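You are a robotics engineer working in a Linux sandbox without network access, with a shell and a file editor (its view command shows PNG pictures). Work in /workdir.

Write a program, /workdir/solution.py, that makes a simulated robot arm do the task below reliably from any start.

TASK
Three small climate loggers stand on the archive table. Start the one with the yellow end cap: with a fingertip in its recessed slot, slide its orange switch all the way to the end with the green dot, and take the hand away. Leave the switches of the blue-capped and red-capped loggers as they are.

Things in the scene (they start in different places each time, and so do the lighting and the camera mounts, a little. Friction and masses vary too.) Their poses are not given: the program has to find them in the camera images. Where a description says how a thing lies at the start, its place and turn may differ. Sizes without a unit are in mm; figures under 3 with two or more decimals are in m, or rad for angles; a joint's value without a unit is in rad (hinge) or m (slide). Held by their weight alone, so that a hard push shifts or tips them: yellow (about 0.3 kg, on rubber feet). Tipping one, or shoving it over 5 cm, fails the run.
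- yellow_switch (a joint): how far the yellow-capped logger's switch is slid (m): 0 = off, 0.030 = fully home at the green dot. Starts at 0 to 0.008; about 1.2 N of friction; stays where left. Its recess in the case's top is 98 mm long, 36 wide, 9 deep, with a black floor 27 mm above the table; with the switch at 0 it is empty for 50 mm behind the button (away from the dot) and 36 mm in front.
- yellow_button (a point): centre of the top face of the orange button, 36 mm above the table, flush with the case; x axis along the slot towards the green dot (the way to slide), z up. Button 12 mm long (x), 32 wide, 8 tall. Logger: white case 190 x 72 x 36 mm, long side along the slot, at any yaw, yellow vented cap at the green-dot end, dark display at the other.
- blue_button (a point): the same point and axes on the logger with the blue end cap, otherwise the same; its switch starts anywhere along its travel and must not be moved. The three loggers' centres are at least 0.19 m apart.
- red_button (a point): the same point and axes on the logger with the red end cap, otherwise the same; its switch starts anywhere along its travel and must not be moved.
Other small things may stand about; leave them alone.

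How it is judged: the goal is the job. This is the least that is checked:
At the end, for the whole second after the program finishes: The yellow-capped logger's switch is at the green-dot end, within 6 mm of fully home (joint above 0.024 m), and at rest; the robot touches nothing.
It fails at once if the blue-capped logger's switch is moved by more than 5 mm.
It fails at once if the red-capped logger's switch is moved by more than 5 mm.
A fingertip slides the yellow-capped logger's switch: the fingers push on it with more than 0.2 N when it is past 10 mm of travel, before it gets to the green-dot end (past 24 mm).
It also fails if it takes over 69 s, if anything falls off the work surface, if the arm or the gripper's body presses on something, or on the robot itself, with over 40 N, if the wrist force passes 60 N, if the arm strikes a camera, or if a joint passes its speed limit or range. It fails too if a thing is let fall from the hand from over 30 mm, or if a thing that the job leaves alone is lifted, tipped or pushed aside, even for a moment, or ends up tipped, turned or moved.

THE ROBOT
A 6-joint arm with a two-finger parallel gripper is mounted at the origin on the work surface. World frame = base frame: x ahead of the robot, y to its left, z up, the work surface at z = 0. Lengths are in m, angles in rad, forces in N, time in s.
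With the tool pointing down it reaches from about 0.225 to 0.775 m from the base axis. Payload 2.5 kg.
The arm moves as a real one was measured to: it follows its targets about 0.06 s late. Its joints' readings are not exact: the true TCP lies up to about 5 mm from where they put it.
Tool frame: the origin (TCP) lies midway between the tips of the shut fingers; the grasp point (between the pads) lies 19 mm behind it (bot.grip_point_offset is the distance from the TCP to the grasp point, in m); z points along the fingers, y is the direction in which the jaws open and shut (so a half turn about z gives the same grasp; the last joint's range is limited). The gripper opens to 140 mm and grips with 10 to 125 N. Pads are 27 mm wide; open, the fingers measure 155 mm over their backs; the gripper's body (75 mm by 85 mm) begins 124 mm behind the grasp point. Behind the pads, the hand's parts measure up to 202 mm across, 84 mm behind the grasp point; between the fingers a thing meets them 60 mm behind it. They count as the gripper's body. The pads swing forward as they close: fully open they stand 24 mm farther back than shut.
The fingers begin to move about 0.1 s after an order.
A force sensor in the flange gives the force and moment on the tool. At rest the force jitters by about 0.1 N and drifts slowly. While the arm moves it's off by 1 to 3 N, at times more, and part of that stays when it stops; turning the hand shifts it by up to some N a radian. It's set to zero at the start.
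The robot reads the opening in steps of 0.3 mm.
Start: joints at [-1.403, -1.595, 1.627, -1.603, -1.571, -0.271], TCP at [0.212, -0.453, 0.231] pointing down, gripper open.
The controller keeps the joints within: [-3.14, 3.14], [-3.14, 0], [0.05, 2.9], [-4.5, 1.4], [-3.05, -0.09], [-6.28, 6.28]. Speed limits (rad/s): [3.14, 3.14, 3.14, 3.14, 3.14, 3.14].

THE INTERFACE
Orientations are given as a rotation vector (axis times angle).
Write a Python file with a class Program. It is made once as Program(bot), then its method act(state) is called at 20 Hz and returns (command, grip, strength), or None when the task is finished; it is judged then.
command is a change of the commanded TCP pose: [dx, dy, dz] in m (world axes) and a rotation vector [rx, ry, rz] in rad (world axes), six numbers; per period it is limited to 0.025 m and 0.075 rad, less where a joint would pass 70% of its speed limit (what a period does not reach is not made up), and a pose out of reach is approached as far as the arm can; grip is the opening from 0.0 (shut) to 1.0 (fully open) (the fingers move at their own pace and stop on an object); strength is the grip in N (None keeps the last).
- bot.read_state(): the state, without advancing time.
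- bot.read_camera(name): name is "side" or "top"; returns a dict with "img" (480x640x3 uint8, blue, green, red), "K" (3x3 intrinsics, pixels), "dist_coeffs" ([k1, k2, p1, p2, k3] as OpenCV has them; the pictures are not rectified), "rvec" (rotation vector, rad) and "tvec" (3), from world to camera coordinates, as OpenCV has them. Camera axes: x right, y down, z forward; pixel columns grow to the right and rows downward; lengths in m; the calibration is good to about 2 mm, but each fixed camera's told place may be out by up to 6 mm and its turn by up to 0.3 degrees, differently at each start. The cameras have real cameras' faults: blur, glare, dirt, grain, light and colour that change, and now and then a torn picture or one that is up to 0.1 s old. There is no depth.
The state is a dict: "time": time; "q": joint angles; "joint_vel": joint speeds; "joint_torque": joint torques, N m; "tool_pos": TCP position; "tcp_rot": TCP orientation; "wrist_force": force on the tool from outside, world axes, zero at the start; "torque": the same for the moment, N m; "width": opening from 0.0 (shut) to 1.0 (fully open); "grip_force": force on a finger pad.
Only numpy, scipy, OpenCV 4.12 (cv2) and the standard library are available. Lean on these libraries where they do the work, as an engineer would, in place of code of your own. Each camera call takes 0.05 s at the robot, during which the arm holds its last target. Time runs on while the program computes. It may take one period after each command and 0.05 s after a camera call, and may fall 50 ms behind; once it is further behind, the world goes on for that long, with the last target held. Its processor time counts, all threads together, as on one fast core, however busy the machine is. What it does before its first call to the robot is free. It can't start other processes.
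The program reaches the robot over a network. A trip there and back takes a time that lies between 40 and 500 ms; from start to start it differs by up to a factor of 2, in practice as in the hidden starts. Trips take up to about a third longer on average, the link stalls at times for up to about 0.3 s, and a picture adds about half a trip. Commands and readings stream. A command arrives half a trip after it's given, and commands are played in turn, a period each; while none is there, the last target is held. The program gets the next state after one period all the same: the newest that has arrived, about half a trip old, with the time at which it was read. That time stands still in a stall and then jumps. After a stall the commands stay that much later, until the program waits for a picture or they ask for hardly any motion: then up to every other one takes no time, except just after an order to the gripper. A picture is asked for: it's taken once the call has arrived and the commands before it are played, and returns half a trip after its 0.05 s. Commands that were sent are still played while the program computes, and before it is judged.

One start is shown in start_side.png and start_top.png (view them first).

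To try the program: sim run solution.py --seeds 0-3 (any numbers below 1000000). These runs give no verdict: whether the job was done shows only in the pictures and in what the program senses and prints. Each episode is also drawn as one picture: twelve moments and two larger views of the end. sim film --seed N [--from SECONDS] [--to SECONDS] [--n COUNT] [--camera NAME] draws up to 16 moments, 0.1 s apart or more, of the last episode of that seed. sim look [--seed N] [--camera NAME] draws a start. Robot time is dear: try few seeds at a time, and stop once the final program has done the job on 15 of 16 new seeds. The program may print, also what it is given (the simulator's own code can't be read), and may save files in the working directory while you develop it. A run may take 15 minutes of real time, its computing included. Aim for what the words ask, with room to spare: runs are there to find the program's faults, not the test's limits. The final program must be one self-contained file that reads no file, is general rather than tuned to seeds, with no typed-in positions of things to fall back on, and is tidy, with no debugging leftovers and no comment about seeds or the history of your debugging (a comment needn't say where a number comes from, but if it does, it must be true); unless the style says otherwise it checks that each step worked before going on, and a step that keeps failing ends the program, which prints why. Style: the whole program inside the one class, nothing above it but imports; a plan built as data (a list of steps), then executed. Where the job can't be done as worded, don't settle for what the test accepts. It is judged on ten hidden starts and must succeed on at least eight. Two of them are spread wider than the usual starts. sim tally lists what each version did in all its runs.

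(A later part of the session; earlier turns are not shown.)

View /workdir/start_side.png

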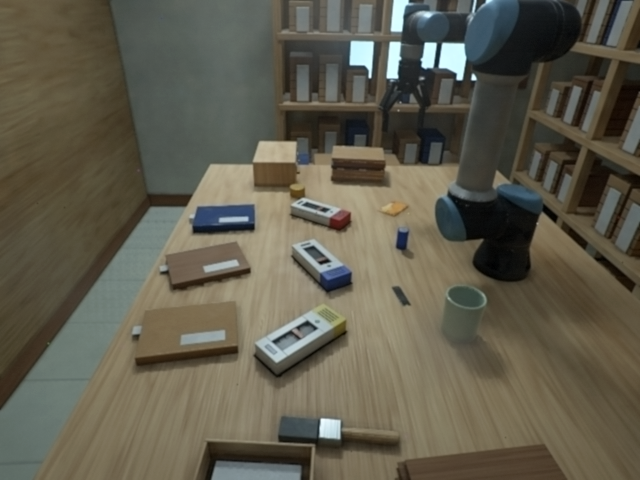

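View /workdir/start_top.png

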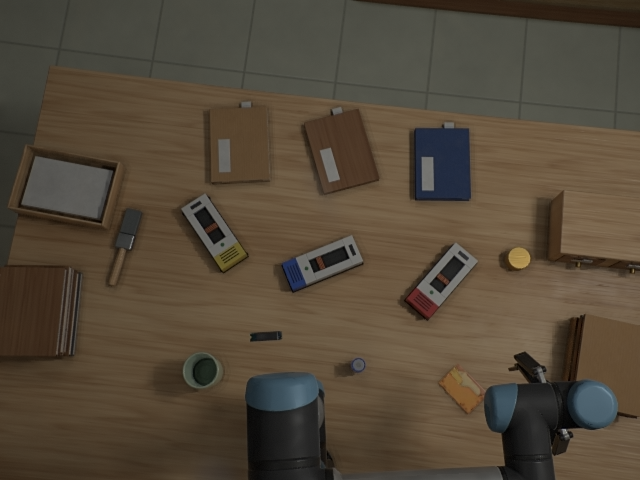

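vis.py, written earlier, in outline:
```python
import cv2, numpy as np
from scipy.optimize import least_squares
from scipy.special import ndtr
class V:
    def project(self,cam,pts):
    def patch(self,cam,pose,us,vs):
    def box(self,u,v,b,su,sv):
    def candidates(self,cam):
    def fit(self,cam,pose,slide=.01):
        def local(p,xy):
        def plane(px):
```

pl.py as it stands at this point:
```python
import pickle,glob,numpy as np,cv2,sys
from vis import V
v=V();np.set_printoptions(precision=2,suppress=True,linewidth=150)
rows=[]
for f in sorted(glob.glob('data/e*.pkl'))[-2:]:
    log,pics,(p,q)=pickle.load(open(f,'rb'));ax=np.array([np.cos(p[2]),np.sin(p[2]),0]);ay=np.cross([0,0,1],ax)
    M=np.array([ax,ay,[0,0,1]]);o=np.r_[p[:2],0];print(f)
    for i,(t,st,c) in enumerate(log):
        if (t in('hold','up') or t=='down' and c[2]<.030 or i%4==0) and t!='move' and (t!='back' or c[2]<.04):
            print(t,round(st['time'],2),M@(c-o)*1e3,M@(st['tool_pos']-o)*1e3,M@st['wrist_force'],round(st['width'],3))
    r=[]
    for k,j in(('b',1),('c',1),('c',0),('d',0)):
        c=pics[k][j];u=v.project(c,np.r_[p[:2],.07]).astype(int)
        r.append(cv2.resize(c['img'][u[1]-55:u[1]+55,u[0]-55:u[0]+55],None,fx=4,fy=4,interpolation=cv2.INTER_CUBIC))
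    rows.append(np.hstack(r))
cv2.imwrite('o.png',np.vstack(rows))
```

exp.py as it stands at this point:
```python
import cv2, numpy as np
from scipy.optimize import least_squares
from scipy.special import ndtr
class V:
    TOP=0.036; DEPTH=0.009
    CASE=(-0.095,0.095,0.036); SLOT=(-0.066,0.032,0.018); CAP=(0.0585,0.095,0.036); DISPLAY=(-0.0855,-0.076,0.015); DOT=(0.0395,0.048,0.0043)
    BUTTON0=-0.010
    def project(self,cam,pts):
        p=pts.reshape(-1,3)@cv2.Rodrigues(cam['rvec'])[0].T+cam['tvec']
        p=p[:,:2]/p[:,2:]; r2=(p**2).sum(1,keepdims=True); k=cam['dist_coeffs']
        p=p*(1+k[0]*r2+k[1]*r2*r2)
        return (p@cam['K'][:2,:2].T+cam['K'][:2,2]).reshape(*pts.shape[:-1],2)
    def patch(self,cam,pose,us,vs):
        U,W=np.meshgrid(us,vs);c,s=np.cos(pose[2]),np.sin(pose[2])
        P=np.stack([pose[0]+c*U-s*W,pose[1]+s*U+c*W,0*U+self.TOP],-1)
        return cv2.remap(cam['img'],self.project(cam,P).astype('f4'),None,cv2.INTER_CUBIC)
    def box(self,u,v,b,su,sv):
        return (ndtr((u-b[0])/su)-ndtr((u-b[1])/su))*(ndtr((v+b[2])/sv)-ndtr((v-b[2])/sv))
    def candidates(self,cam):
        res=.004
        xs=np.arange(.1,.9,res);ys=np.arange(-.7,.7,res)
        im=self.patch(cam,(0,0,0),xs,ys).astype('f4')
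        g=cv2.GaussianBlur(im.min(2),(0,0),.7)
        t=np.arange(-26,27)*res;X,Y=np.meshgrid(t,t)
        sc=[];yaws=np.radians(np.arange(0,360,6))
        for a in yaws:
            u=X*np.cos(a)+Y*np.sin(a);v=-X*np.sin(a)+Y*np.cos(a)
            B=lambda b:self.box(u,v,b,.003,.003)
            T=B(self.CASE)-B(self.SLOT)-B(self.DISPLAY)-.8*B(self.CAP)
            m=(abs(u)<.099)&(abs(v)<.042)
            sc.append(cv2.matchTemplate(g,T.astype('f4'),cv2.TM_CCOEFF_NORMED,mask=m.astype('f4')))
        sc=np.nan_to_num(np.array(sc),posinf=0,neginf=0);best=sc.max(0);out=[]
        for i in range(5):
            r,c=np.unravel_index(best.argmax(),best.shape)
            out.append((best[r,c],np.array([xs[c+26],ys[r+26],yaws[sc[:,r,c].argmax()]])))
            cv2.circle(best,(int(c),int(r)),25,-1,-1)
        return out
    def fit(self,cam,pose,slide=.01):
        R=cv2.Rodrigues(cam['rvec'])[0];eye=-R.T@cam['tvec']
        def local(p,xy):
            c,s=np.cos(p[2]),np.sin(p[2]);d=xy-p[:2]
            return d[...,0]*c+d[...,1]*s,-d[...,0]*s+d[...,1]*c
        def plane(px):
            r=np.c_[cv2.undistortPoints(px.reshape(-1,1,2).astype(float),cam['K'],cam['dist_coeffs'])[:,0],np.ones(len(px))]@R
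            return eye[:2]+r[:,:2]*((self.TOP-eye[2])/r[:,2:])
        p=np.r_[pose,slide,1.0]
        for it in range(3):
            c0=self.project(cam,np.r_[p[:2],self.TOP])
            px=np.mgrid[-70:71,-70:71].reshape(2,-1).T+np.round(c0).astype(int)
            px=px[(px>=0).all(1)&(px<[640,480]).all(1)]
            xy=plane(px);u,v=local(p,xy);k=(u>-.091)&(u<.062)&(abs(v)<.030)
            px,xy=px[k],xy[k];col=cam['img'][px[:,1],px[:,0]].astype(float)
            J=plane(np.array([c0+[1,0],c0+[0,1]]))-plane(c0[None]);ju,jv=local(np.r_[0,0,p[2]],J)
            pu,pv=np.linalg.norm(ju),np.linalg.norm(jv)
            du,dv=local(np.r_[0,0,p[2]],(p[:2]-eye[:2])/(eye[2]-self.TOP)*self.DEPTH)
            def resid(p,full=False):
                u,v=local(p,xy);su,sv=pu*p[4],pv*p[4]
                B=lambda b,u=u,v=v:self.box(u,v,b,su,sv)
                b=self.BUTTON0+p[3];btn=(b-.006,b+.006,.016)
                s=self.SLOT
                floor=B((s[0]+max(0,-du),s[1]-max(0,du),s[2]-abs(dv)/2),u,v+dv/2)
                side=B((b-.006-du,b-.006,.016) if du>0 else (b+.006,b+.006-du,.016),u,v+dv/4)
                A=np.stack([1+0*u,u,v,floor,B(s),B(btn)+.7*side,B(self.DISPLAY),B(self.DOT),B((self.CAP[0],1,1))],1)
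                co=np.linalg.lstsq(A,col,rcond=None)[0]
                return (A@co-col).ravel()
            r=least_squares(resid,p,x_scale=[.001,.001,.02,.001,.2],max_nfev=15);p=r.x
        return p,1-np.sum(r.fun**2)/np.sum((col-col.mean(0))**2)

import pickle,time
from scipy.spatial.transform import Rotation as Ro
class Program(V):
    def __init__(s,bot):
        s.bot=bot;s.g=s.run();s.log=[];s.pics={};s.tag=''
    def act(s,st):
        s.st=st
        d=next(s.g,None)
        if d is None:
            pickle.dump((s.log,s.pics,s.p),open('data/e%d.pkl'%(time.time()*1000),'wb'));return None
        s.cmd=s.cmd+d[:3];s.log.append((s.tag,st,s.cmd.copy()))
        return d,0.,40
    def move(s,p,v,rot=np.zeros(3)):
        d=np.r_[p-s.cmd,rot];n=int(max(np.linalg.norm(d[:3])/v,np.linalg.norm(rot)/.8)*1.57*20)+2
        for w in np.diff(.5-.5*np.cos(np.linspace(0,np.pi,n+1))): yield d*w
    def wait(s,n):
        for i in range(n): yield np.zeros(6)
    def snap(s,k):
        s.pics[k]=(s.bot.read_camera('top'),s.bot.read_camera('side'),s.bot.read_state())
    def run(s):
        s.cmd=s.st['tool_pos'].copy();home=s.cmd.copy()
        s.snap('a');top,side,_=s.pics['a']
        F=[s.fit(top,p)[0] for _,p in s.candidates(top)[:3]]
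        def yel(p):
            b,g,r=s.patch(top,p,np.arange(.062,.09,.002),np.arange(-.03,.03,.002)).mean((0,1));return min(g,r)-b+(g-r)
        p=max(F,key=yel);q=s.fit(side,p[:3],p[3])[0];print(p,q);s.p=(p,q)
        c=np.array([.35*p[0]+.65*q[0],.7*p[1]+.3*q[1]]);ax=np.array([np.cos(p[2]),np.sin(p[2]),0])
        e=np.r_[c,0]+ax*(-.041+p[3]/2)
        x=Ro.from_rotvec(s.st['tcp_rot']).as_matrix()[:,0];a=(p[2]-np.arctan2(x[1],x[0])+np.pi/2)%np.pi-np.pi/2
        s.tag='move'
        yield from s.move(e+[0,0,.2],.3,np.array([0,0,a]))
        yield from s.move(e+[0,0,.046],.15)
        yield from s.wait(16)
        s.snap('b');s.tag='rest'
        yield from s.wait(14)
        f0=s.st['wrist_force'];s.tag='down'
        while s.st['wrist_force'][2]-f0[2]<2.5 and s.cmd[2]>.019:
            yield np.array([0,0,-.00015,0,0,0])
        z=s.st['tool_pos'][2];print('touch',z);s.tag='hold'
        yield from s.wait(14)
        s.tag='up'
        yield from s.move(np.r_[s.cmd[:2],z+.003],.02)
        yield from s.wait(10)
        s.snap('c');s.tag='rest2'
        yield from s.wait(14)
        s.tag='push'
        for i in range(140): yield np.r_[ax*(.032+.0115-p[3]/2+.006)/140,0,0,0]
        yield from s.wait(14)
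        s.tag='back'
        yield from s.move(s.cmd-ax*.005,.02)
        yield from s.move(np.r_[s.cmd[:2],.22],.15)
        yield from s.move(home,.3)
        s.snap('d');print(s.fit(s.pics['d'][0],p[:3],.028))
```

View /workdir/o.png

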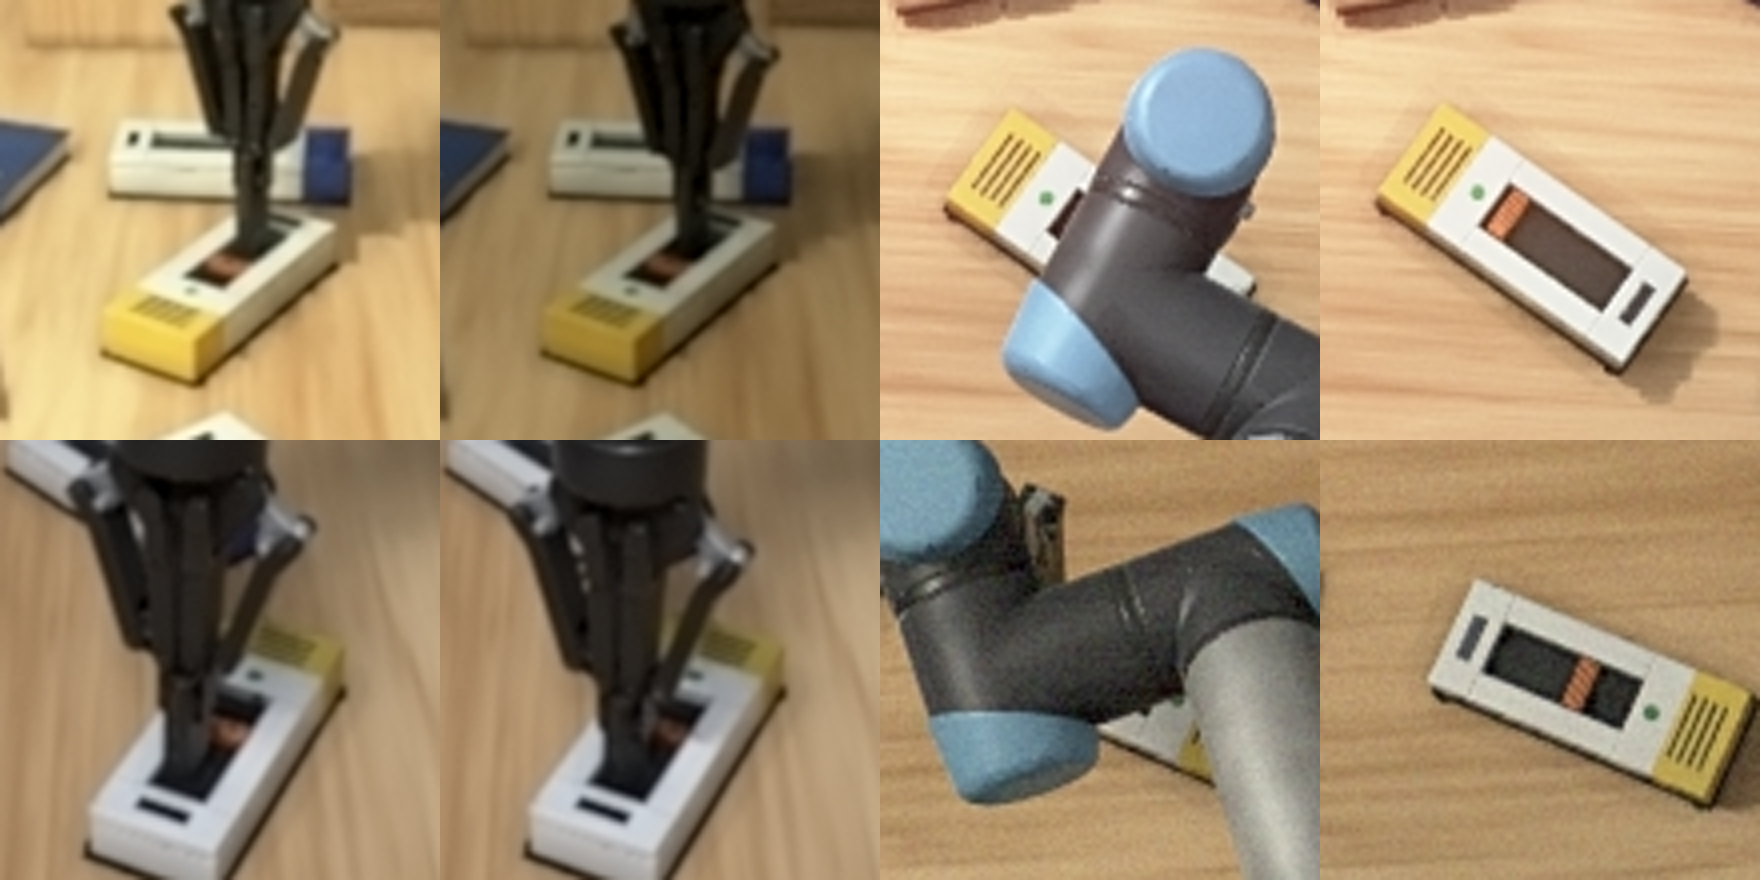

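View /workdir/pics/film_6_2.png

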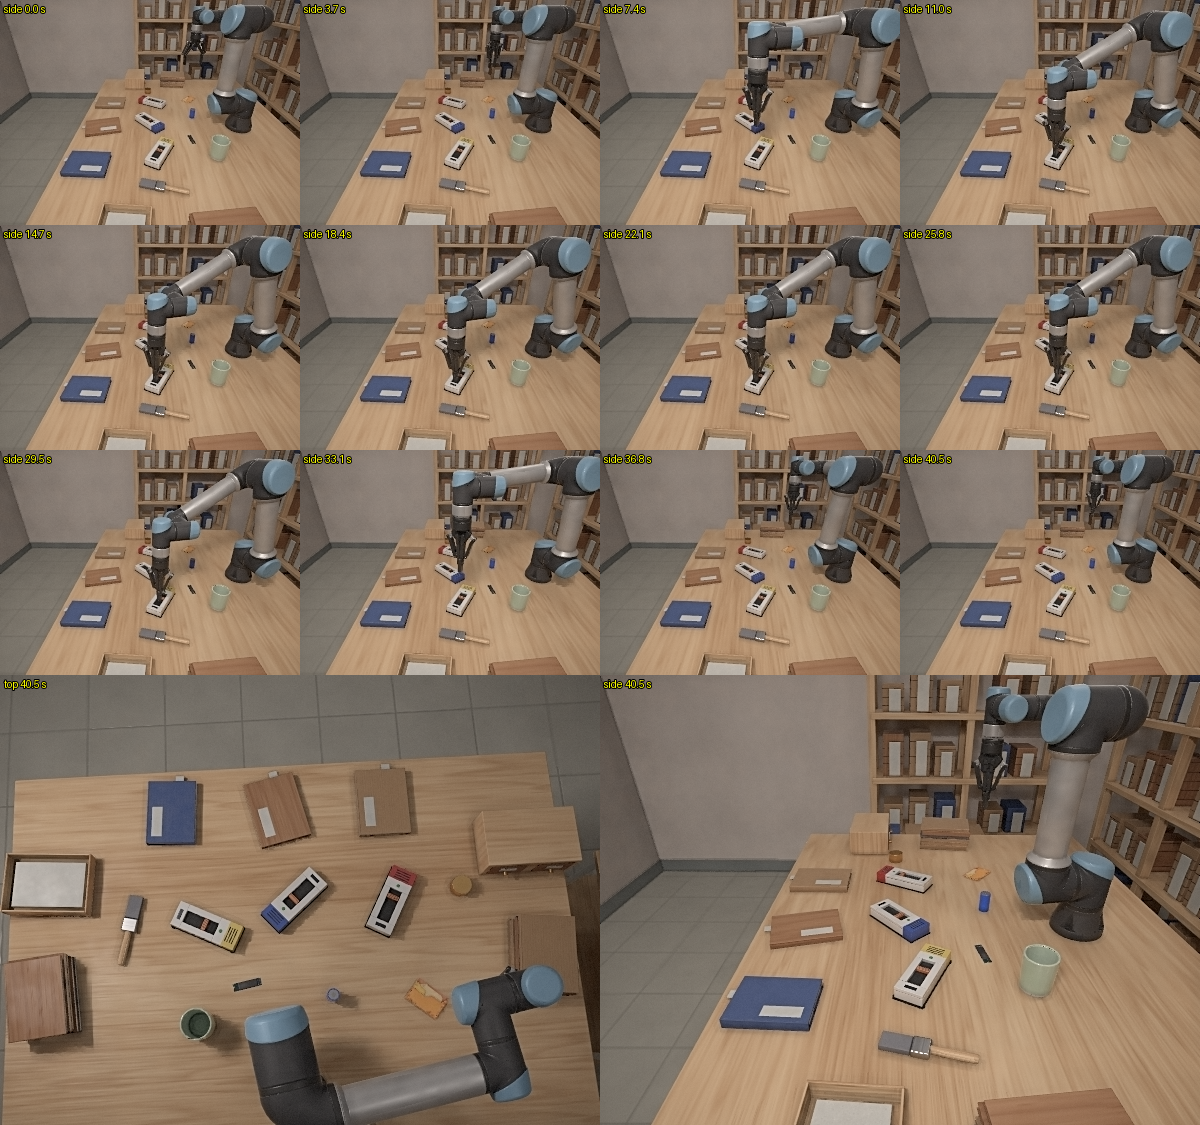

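```bash
cd /workdir; cat > ba.py <<'E'
import pickle,glob,numpy as np,cv2,sys
from vis import V
v=V();rows=[]
for f in sorted(glob.glob('data/e*.pkl'))[-2:]:
    log,pics,(p,q)=pickle.load(open(f,'rb'))
    rows.append(np.hstack([v.patch(pics[k][j],(p,q)[j],np.arange(-.115,.115,.0005),np.arange(.06,-.06,-.0005)) for k,j in(('a',0),('d',0),('a',1),('d',1))]))
    r=[]
    for k in 'abc':
        c=pics[k][1];u=v.project(c,np.r_[p[:2],.05]).astype(int)
        im=cv2.resize(c['img'][u[1]-30:u[1]+30,u[0]-38:u[0]+38],None,fx=8,fy=8,interpolation=cv2.INTER_CUBIC)
        im=(255*(im/255.)**.6).astype('u1')
        if k!='a':
          st=pics[k][2];R=cv2.Rodrigues(st['tcp_rot'])[0]
          for z in(0,-.03):
            P=np.array([[a*.0135,b*.0075,z] for a,b in((1,1),(1,-1),(-1,-1),(-1,1))])@R.T+st['tool_pos']
            cv2.polylines(im,[((v.project(c,P)-u+[38,30]+.5)*8).astype('i4')],True,(0,255,0))
        r.append(im)
    r=np.hstack(r);rows.append(np.pad(r,((0,0),(0,rows[0].shape[1]-r.shape[1]),(0,0))))
cv2.imwrite('o.png',np.vstack(rows))
E
python ba.py; sim film --seed 2 --from 21 --to 32 --n 12 --camera side
```

View /workdir/o.png

```text
picture: /workdir/pics/part_0_2.png
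```

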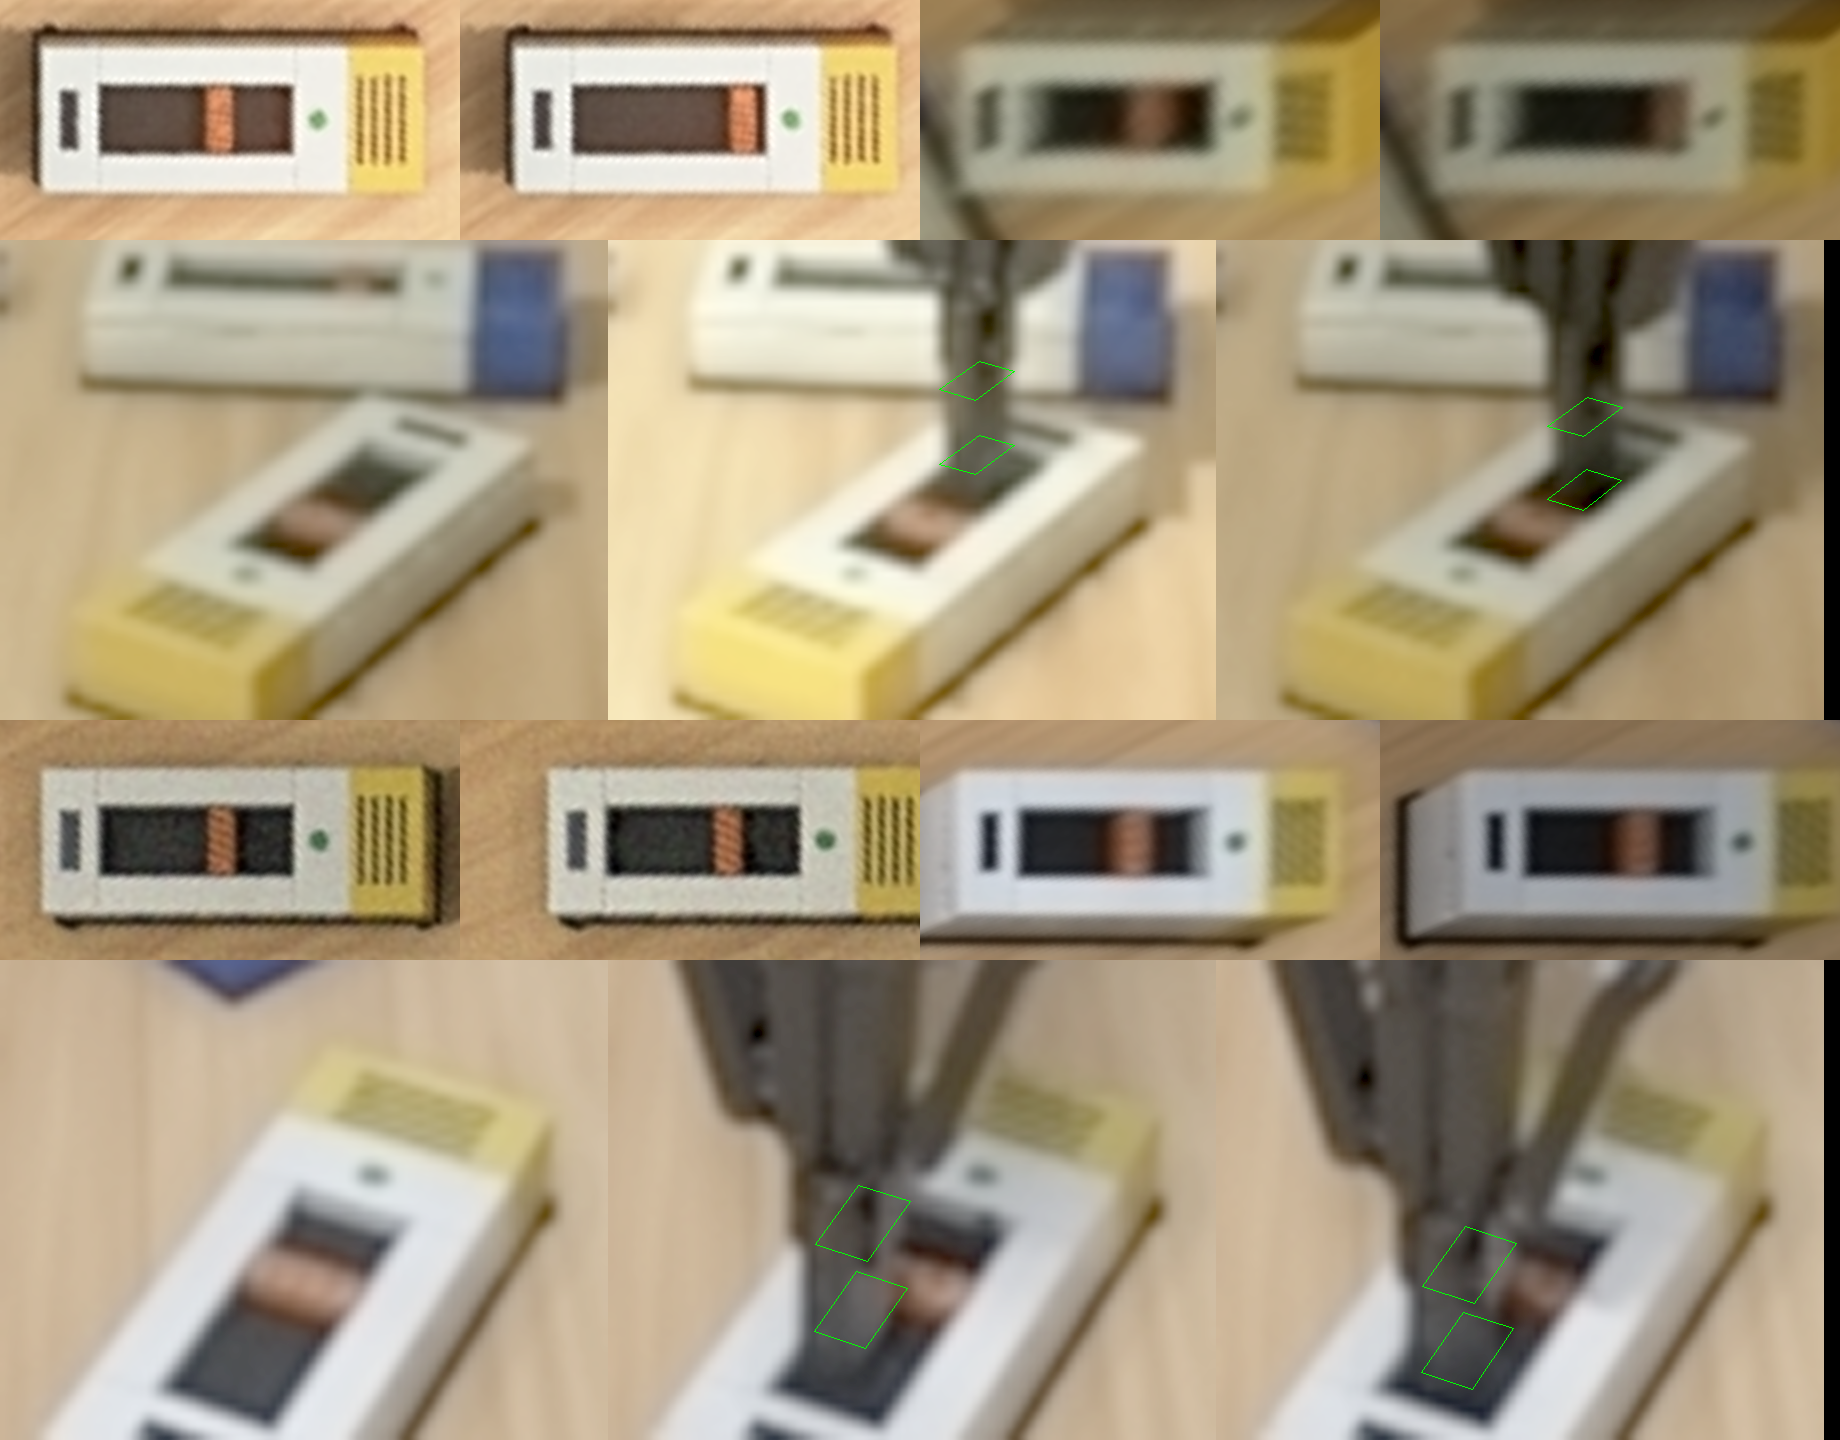

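```bash
cd /workdir; python - <<'E'
s=open('exp.py').read()
s=s.replace("yield np.array([0,0,-.00015,0,0,0])","yield np.array([0,0,-np.clip(s.cmd[2]-s.st['tool_pos'][2]+.0011,0,.00012),0,0,0])")
s=s.replace("e+[0,0,.046]","e+[0,0,.043]").replace("z+.003]","z+.0065]")
s=s.replace("for i in range(140): yield np.r_[ax*(.032+.0115-p[3]/2+.006)/140,0,0,0]",
"""for i in range(230):
            if (s.st['wrist_force']-f0)@ax<-5: break
            yield np.r_[ax*(.032+.0115-p[3]/2+.008)/230-[0,0,.0055/230],0,0,0]""")
s=s.replace("s.tag='push'","s.tag='push';f0=s.st['wrist_force']")
s=s.replace("s.move(s.cmd-ax*.005,.02)","s.move(s.cmd-ax*.005,.02);yield from s.wait(20)")
open('exp.py','w').write(s)
E
sim run exp.py --seeds 2,5
cat > pl.py <<'E'
import pickle,glob,numpy as np,cv2,sys
from vis import V
v=V();np.set_printoptions(precision=2,suppress=True,linewidth=150)
rows=[]
for f in sorted(glob.glob('data/e*.pkl'))[-2:]:
    log,pics,(p,q)=pickle.load(open(f,'rb'));ax=np.array([np.cos(p[2]),np.sin(p[2]),0]);ay=np.cross([0,0,1],ax)
    M=np.array([ax,ay,[0,0,1]]);o=np.r_[p[:2],0];print(f,p)
    L=[l for l in log if l[0] in('rest2','push') or l[0]=='back' and l[2][2]<.036]
    for i in range(0,len(L)-7,7):
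        G=L[i:i+7];m=lambda k:np.mean([g[1][k] for g in G],0)
        print(G[0][0],round(m('time'),2),M@(m('tool_pos')-o)*1e3,M@m('wrist_force'),M@m('torque')/.25)
E
python pl.py; python ba.py
```

View /workdir/o.png

```text
seed 2: ran (49.39 s, 1.12 s of it while the program computed)
  peaks (forces smoothed over 0.04 s; joint_speed as a share of its limit): {'wrist_N': 16.76, 'joint_speed': 0.37}
  printed:
    [0.49341915 0.2598156  4.25163597 0.00468458 0.40616017] [0.49278921 0.26454108 4.25611415 0.00512808 0.70929672]
    touch 0.02877282022084719
    (array([0.49320697, 0.25942624, 4.25188021, 0.02922127, 0.38919821]), np.float64(0.9795753216657459))
seed 5: ran (39.16 s, 1.22 s of it while the program computed)
  peaks (forces smoothed over 0.04 s; joint_speed as a share of its limit): {'wrist_N': 24.16, 'joint_speed': 0.19}
  printed:
    [ 0.41116452 -0.27604498  5.4572505   0.00704345  0.42908977] [ 0.41249597 -0.2765215   5.42961462  0.00961845  0.71694758]
    touch 0.02827239007271808
    (array([ 0.41658875, -0.28195776,  5.45361546,  0.02893921,  0.40948691]), np.float64(0.9815402672598839))
seed 2 drawn, picture: /workdir/pics/film_8_2.png
seed 5 drawn, picture: /workdir/pics/film_8_5.png
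2 run
data/e1799213690458.pkl [ 0.41 -0.28  5.46  0.01  0.43]
rest2 18.45 [-36.79   0.53  34.77] [-0.06 -0.29 -0.3 ] [-0.14 -0.04  0.04]
rest2 18.97 [-36.8    0.54  34.77] [-0.09 -0.39 -0.45] [-0.13 -0.07  0.04]
push 19.33 [-36.8    0.54  34.77] [-0.22 -0.42 -0.32] [-0.14 -0.05  0.03]
push 19.63 [-36.56   0.53  34.75] [-0.07 -0.17 -0.06] [-0.06 -0.06 -0.  ]
push 20.01 [-35.24   0.54  34.59] [ 0.25 -0.73  0.09] [-0.11 -0.08  0.03]
push 20.36 [-33.79   0.53  34.43] [ 0.08 -0.72  0.2 ] [-0.16 -0.06  0.05]
push 20.72 [-32.28   0.54  34.25] [ 0.57 -0.94  0.33] [-0.18 -0.13 -0.01]
push 21.05 [-30.89   0.54  34.09] [ 0.82 -1.13  0.86] [-0.18 -0.17 -0.01]
push 21.4 [-29.44   0.53  33.93] [ 1.   -0.28  0.81] [ 0.02 -0.2  -0.11]
push 21.74 [-28.02   0.54  33.76] [ 0.76 -0.34  0.46] [-0.04 -0.19 -0.06]
push 22.06 [-26.68   0.54  33.61] [ 0.36 -0.13  0.02] [-0.05 -0.12 -0.02]
push 22.47 [-24.99   0.53  33.41] [ 0.18 -0.44  0.37] [-0.05 -0.05  0.  ]
push 22.78 [-23.69   0.54  33.27] [-0.16 -0.46  0.21] [-0.09  0.01  0.07]
push 23.16 [-22.1    0.54  33.08] [-0.07 -0.73 -0.08] [-0.17 -0.05  0.06]
push 23.52 [-20.59   0.54  32.91] [-0.09 -1.13  0.33] [-0.2  -0.01  0.09]
push 23.85 [-19.25   0.54  32.74] [-0.05 -1.58  0.44] [-0.37  0.53  0.06]
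push 24.21 [-17.82   0.54  32.57] [-0.72 -1.82  1.23] [-0.41  1.45  0.1 ]
push 24.56 [-16.36   0.54  32.4 ] [-1.13 -1.41  0.8 ] [-0.36  1.53  0.14]
push 24.91 [-14.91   0.55  32.24] [-0.8  -0.94  0.71] [-0.28  1.42  0.06]
push 25.25 [-13.49   0.55  32.08] [-0.52 -0.68  0.83] [-0.2   1.37  0.  ]
push 25.59 [-12.07   0.55  31.91] [-1.01 -0.83  1.27] [-0.18  1.53  0.08]
push 25.96 [-10.51   0.55  31.74] [-1.   -0.88  1.35] [-0.15  1.52  0.07]
push 26.26 [-9.28  0.55 31.59] [-1.07 -0.67  1.36] [-0.11  1.45  0.01]
push 26.67 [-7.56  0.55 31.4 ] [-1.16 -0.16  1.32] [0.02 1.58 0.05]
push 27.02 [-6.1   0.55 31.23] [-1.24 -0.17  1.17] [0.01 1.61 0.05]
push 27.34 [-4.78  0.55 31.08] [-1.21 -0.47  1.13] [-0.11  1.53  0.07]
push 27.69 [-3.4   0.55 30.92] [-1.08 -0.83  1.04] [-0.18  1.51  0.08]
push 28.05 [-2.08  0.55 30.77] [-1.27 -0.7   1.12] [-0.16  1.52  0.1 ]
push 28.35 [-0.82  0.55 30.62] [-0.99 -0.66  0.89] [-0.18  1.48  0.07]
push 28.76 [ 0.87  0.55 30.43] [-1.45 -1.    1.45] [-0.1   1.64  0.12]
push 29.11 [ 2.35  0.55 30.26] [-1.16 -0.82  1.03] [-0.17  1.54  0.09]
push 29.46 [ 3.79  0.55 30.09] [-1.61 -1.05  1.81] [-0.19  2.2   0.12]
push 29.8 [ 5.2   0.55 29.93] [-1.83 -1.7   1.94] [-0.34  2.23  0.19]
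push 30.17 [ 6.74  0.55 29.75] [-1.55 -1.16  2.09] [-0.18  2.19  0.08]
push 30.5 [ 8.12  0.55 29.6 ] [-1.49 -0.1   2.03] [0.02 2.11 0.  ]
push 30.84 [ 9.52  0.55 29.43] [-1.36 -0.33  1.57] [-0.1   2.05  0.01]
push 31.2 [10.82  0.55 29.29] [-1.6  -0.43  1.48] [-0.1   2.11  0.02]
back 31.56 [11.06  0.55 29.26] [-1.69 -0.65  1.52] [-0.13  2.12  0.05]
back 31.89 [10.08  0.53 29.26] [-0.12 -0.73  0.65] [-0.17  0.45  0.05]
back 32.25 [ 6.65  0.54 29.26] [ 0.62 -0.97  0.17] [-0.17 -0.15 -0.01]
back 32.62 [ 6.18  0.54 29.26] [ 0.56 -0.81  0.29] [-0.19 -0.17  0.  ]
data/e1799213694545.pkl [0.49 0.26 4.25 0.   0.41]
rest2 25.29 [-39.74  -1.    35.07] [ 1.93 -0.54  0.38] [0.08 0.1  0.12]
rest2 25.93 [-39.74  -1.    35.27] [ 2.02 -0.42  0.56] [0.08 0.14 0.12]
push 26.18 [-39.74  -1.    35.27] [ 2.13 -0.57  0.53] [0.08 0.12 0.12]
push 26.59 [-39.74  -1.    35.27] [ 2.15 -0.44  0.61] [0.07 0.09 0.13]
push 26.99 [-39.12  -0.99  35.2 ] [ 2.24 -0.58  0.17] [0.08 0.13 0.14]
push 27.32 [-37.7   -1.    35.04] [ 2.13 -0.53 -0.19] [0.11 0.12 0.13]
push 27.6 [-36.55  -1.    34.91] [ 2.42 -0.31  0.06] [0.09 0.11 0.14]
push 27.92 [-35.16  -1.    34.76] [ 1.35 -0.21  0.04] [0.09 0.09 0.09]
push 28.35 [-33.3   -1.    34.55] [ 1.37 -0.08  0.06] [0.08 0.09 0.08]
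push 28.71 [-31.78  -1.    34.38] [1.48 0.66 0.27] [0.07 0.1  0.1 ]
push 29.02 [-30.48  -1.    34.24] [1.36 0.11 0.16] [0.08 0.09 0.08]
push 29.41 [-28.8   -1.    34.05] [ 2.01 -0.32  0.38] [0.08 0.1  0.1 ]
push 29.76 [-27.3   -1.    33.88] [ 2.   -0.76  0.09] [0.11 0.13 0.13]
push 30.12 [-25.77  -1.01  33.71] [ 1.95 -0.6  -0.13] [0.12 0.09 0.13]
push 30.44 [-24.39  -1.    33.56] [ 1.82 -0.57  0.3 ] [0.08 0.08 0.12]
push 30.7 [-23.29  -1.    33.43] [ 1.83 -0.54 -0.18] [0.11 0.11 0.11]
push 31.15 [-21.58  -1.01  33.24] [ 1.71 -0.21 -0.12] [0.1  0.12 0.12]
push 31.43 [-20.59  -1.    33.13] [ 1.31 -0.06 -0.28] [0.13 0.09 0.06]
push 31.87 [-18.71  -1.01  32.92] [ 0.82 -0.52 -0.28] [0.12 0.06 0.08]
push 32.19 [-17.34  -1.01  32.76] [ 0.98 -0.64 -0.55] [0.14 0.08 0.07]
push 32.51 [-16.03  -1.01  32.63] [ 1.08 -0.96 -0.17] [0.13 0.79 0.1 ]
push 32.94 [-14.35  -1.    32.54] [ 0.36 -1.1   1.19] [-0.3   1.7   0.07]
push 33.29 [-12.87  -0.98  32.39] [ 0.59 -0.99  1.06] [-0.2   1.69  0.08]
push 33.62 [-11.46  -0.97  32.24] [ 0.62 -1.02  1.33] [-0.13  1.69  0.09]
push 33.97 [-9.97 -0.96 32.07] [ 0.59 -0.34  1.17] [-0.08  1.68  0.09]
push 34.32 [-8.45 -0.95 31.9 ] [0.31 0.01 0.82] [-0.03  1.68  0.08]
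push 34.66 [-7.02 -0.95 31.74] [ 0.23 -0.45  0.48] [-0.01  1.68  0.08]
push 35.03 [-5.4  -0.95 31.56] [ 0.7  -0.8   0.48] [0.02 1.7  0.1 ]
push 35.36 [-3.99 -0.95 31.41] [ 0.34 -0.29  0.75] [0.01 1.69 0.06]
push 35.72 [-2.48 -0.95 31.24] [-0.04  0.19  0.69] [0.01 1.68 0.05]
push 36.04 [-1.09 -0.95 31.08] [-0.29 -0.23  0.81] [0.01 1.69 0.03]
push 36.37 [ 0.3  -0.95 30.92] [ 0.26 -0.9   1.02] [0.03 1.69 0.08]
push 36.77 [ 2.04 -0.95 30.73] [ 0.42 -0.41  1.02] [0.   1.68 0.09]
push 37.12 [ 3.51 -0.96 30.56] [-0.15 -0.26  1.19] [-0.02  1.66  0.04]
push 37.48 [ 5.07 -0.95 30.39] [-0.35 -0.56  1.49] [-0.02  1.66  0.01]
push 37.67 [ 5.87 -0.95 30.3 ] [ 0.02 -0.15  1.83] [-0.04  1.66  0.03]
push 38.13 [ 7.82 -0.95 30.08] [ 0.29 -0.08  1.51] [-0.03  1.67  0.07]
back 38.52 [ 9.12 -0.95 29.93] [ 0.39 -0.35  1.12] [0.03 1.9  0.08]
back 38.81 [ 9.15 -0.97 29.92] [ 0.56 -0.45  1.  ] [0.02 1.67 0.07]
back 39.2 [ 6.64 -1.01 29.78] [ 1.95 -0.69 -0.15] [0.12 0.11 0.13]
back 39.55 [ 4.45 -1.02 29.76] [ 2.28 -0.09 -0.67] [0.13 0.14 0.17]
```

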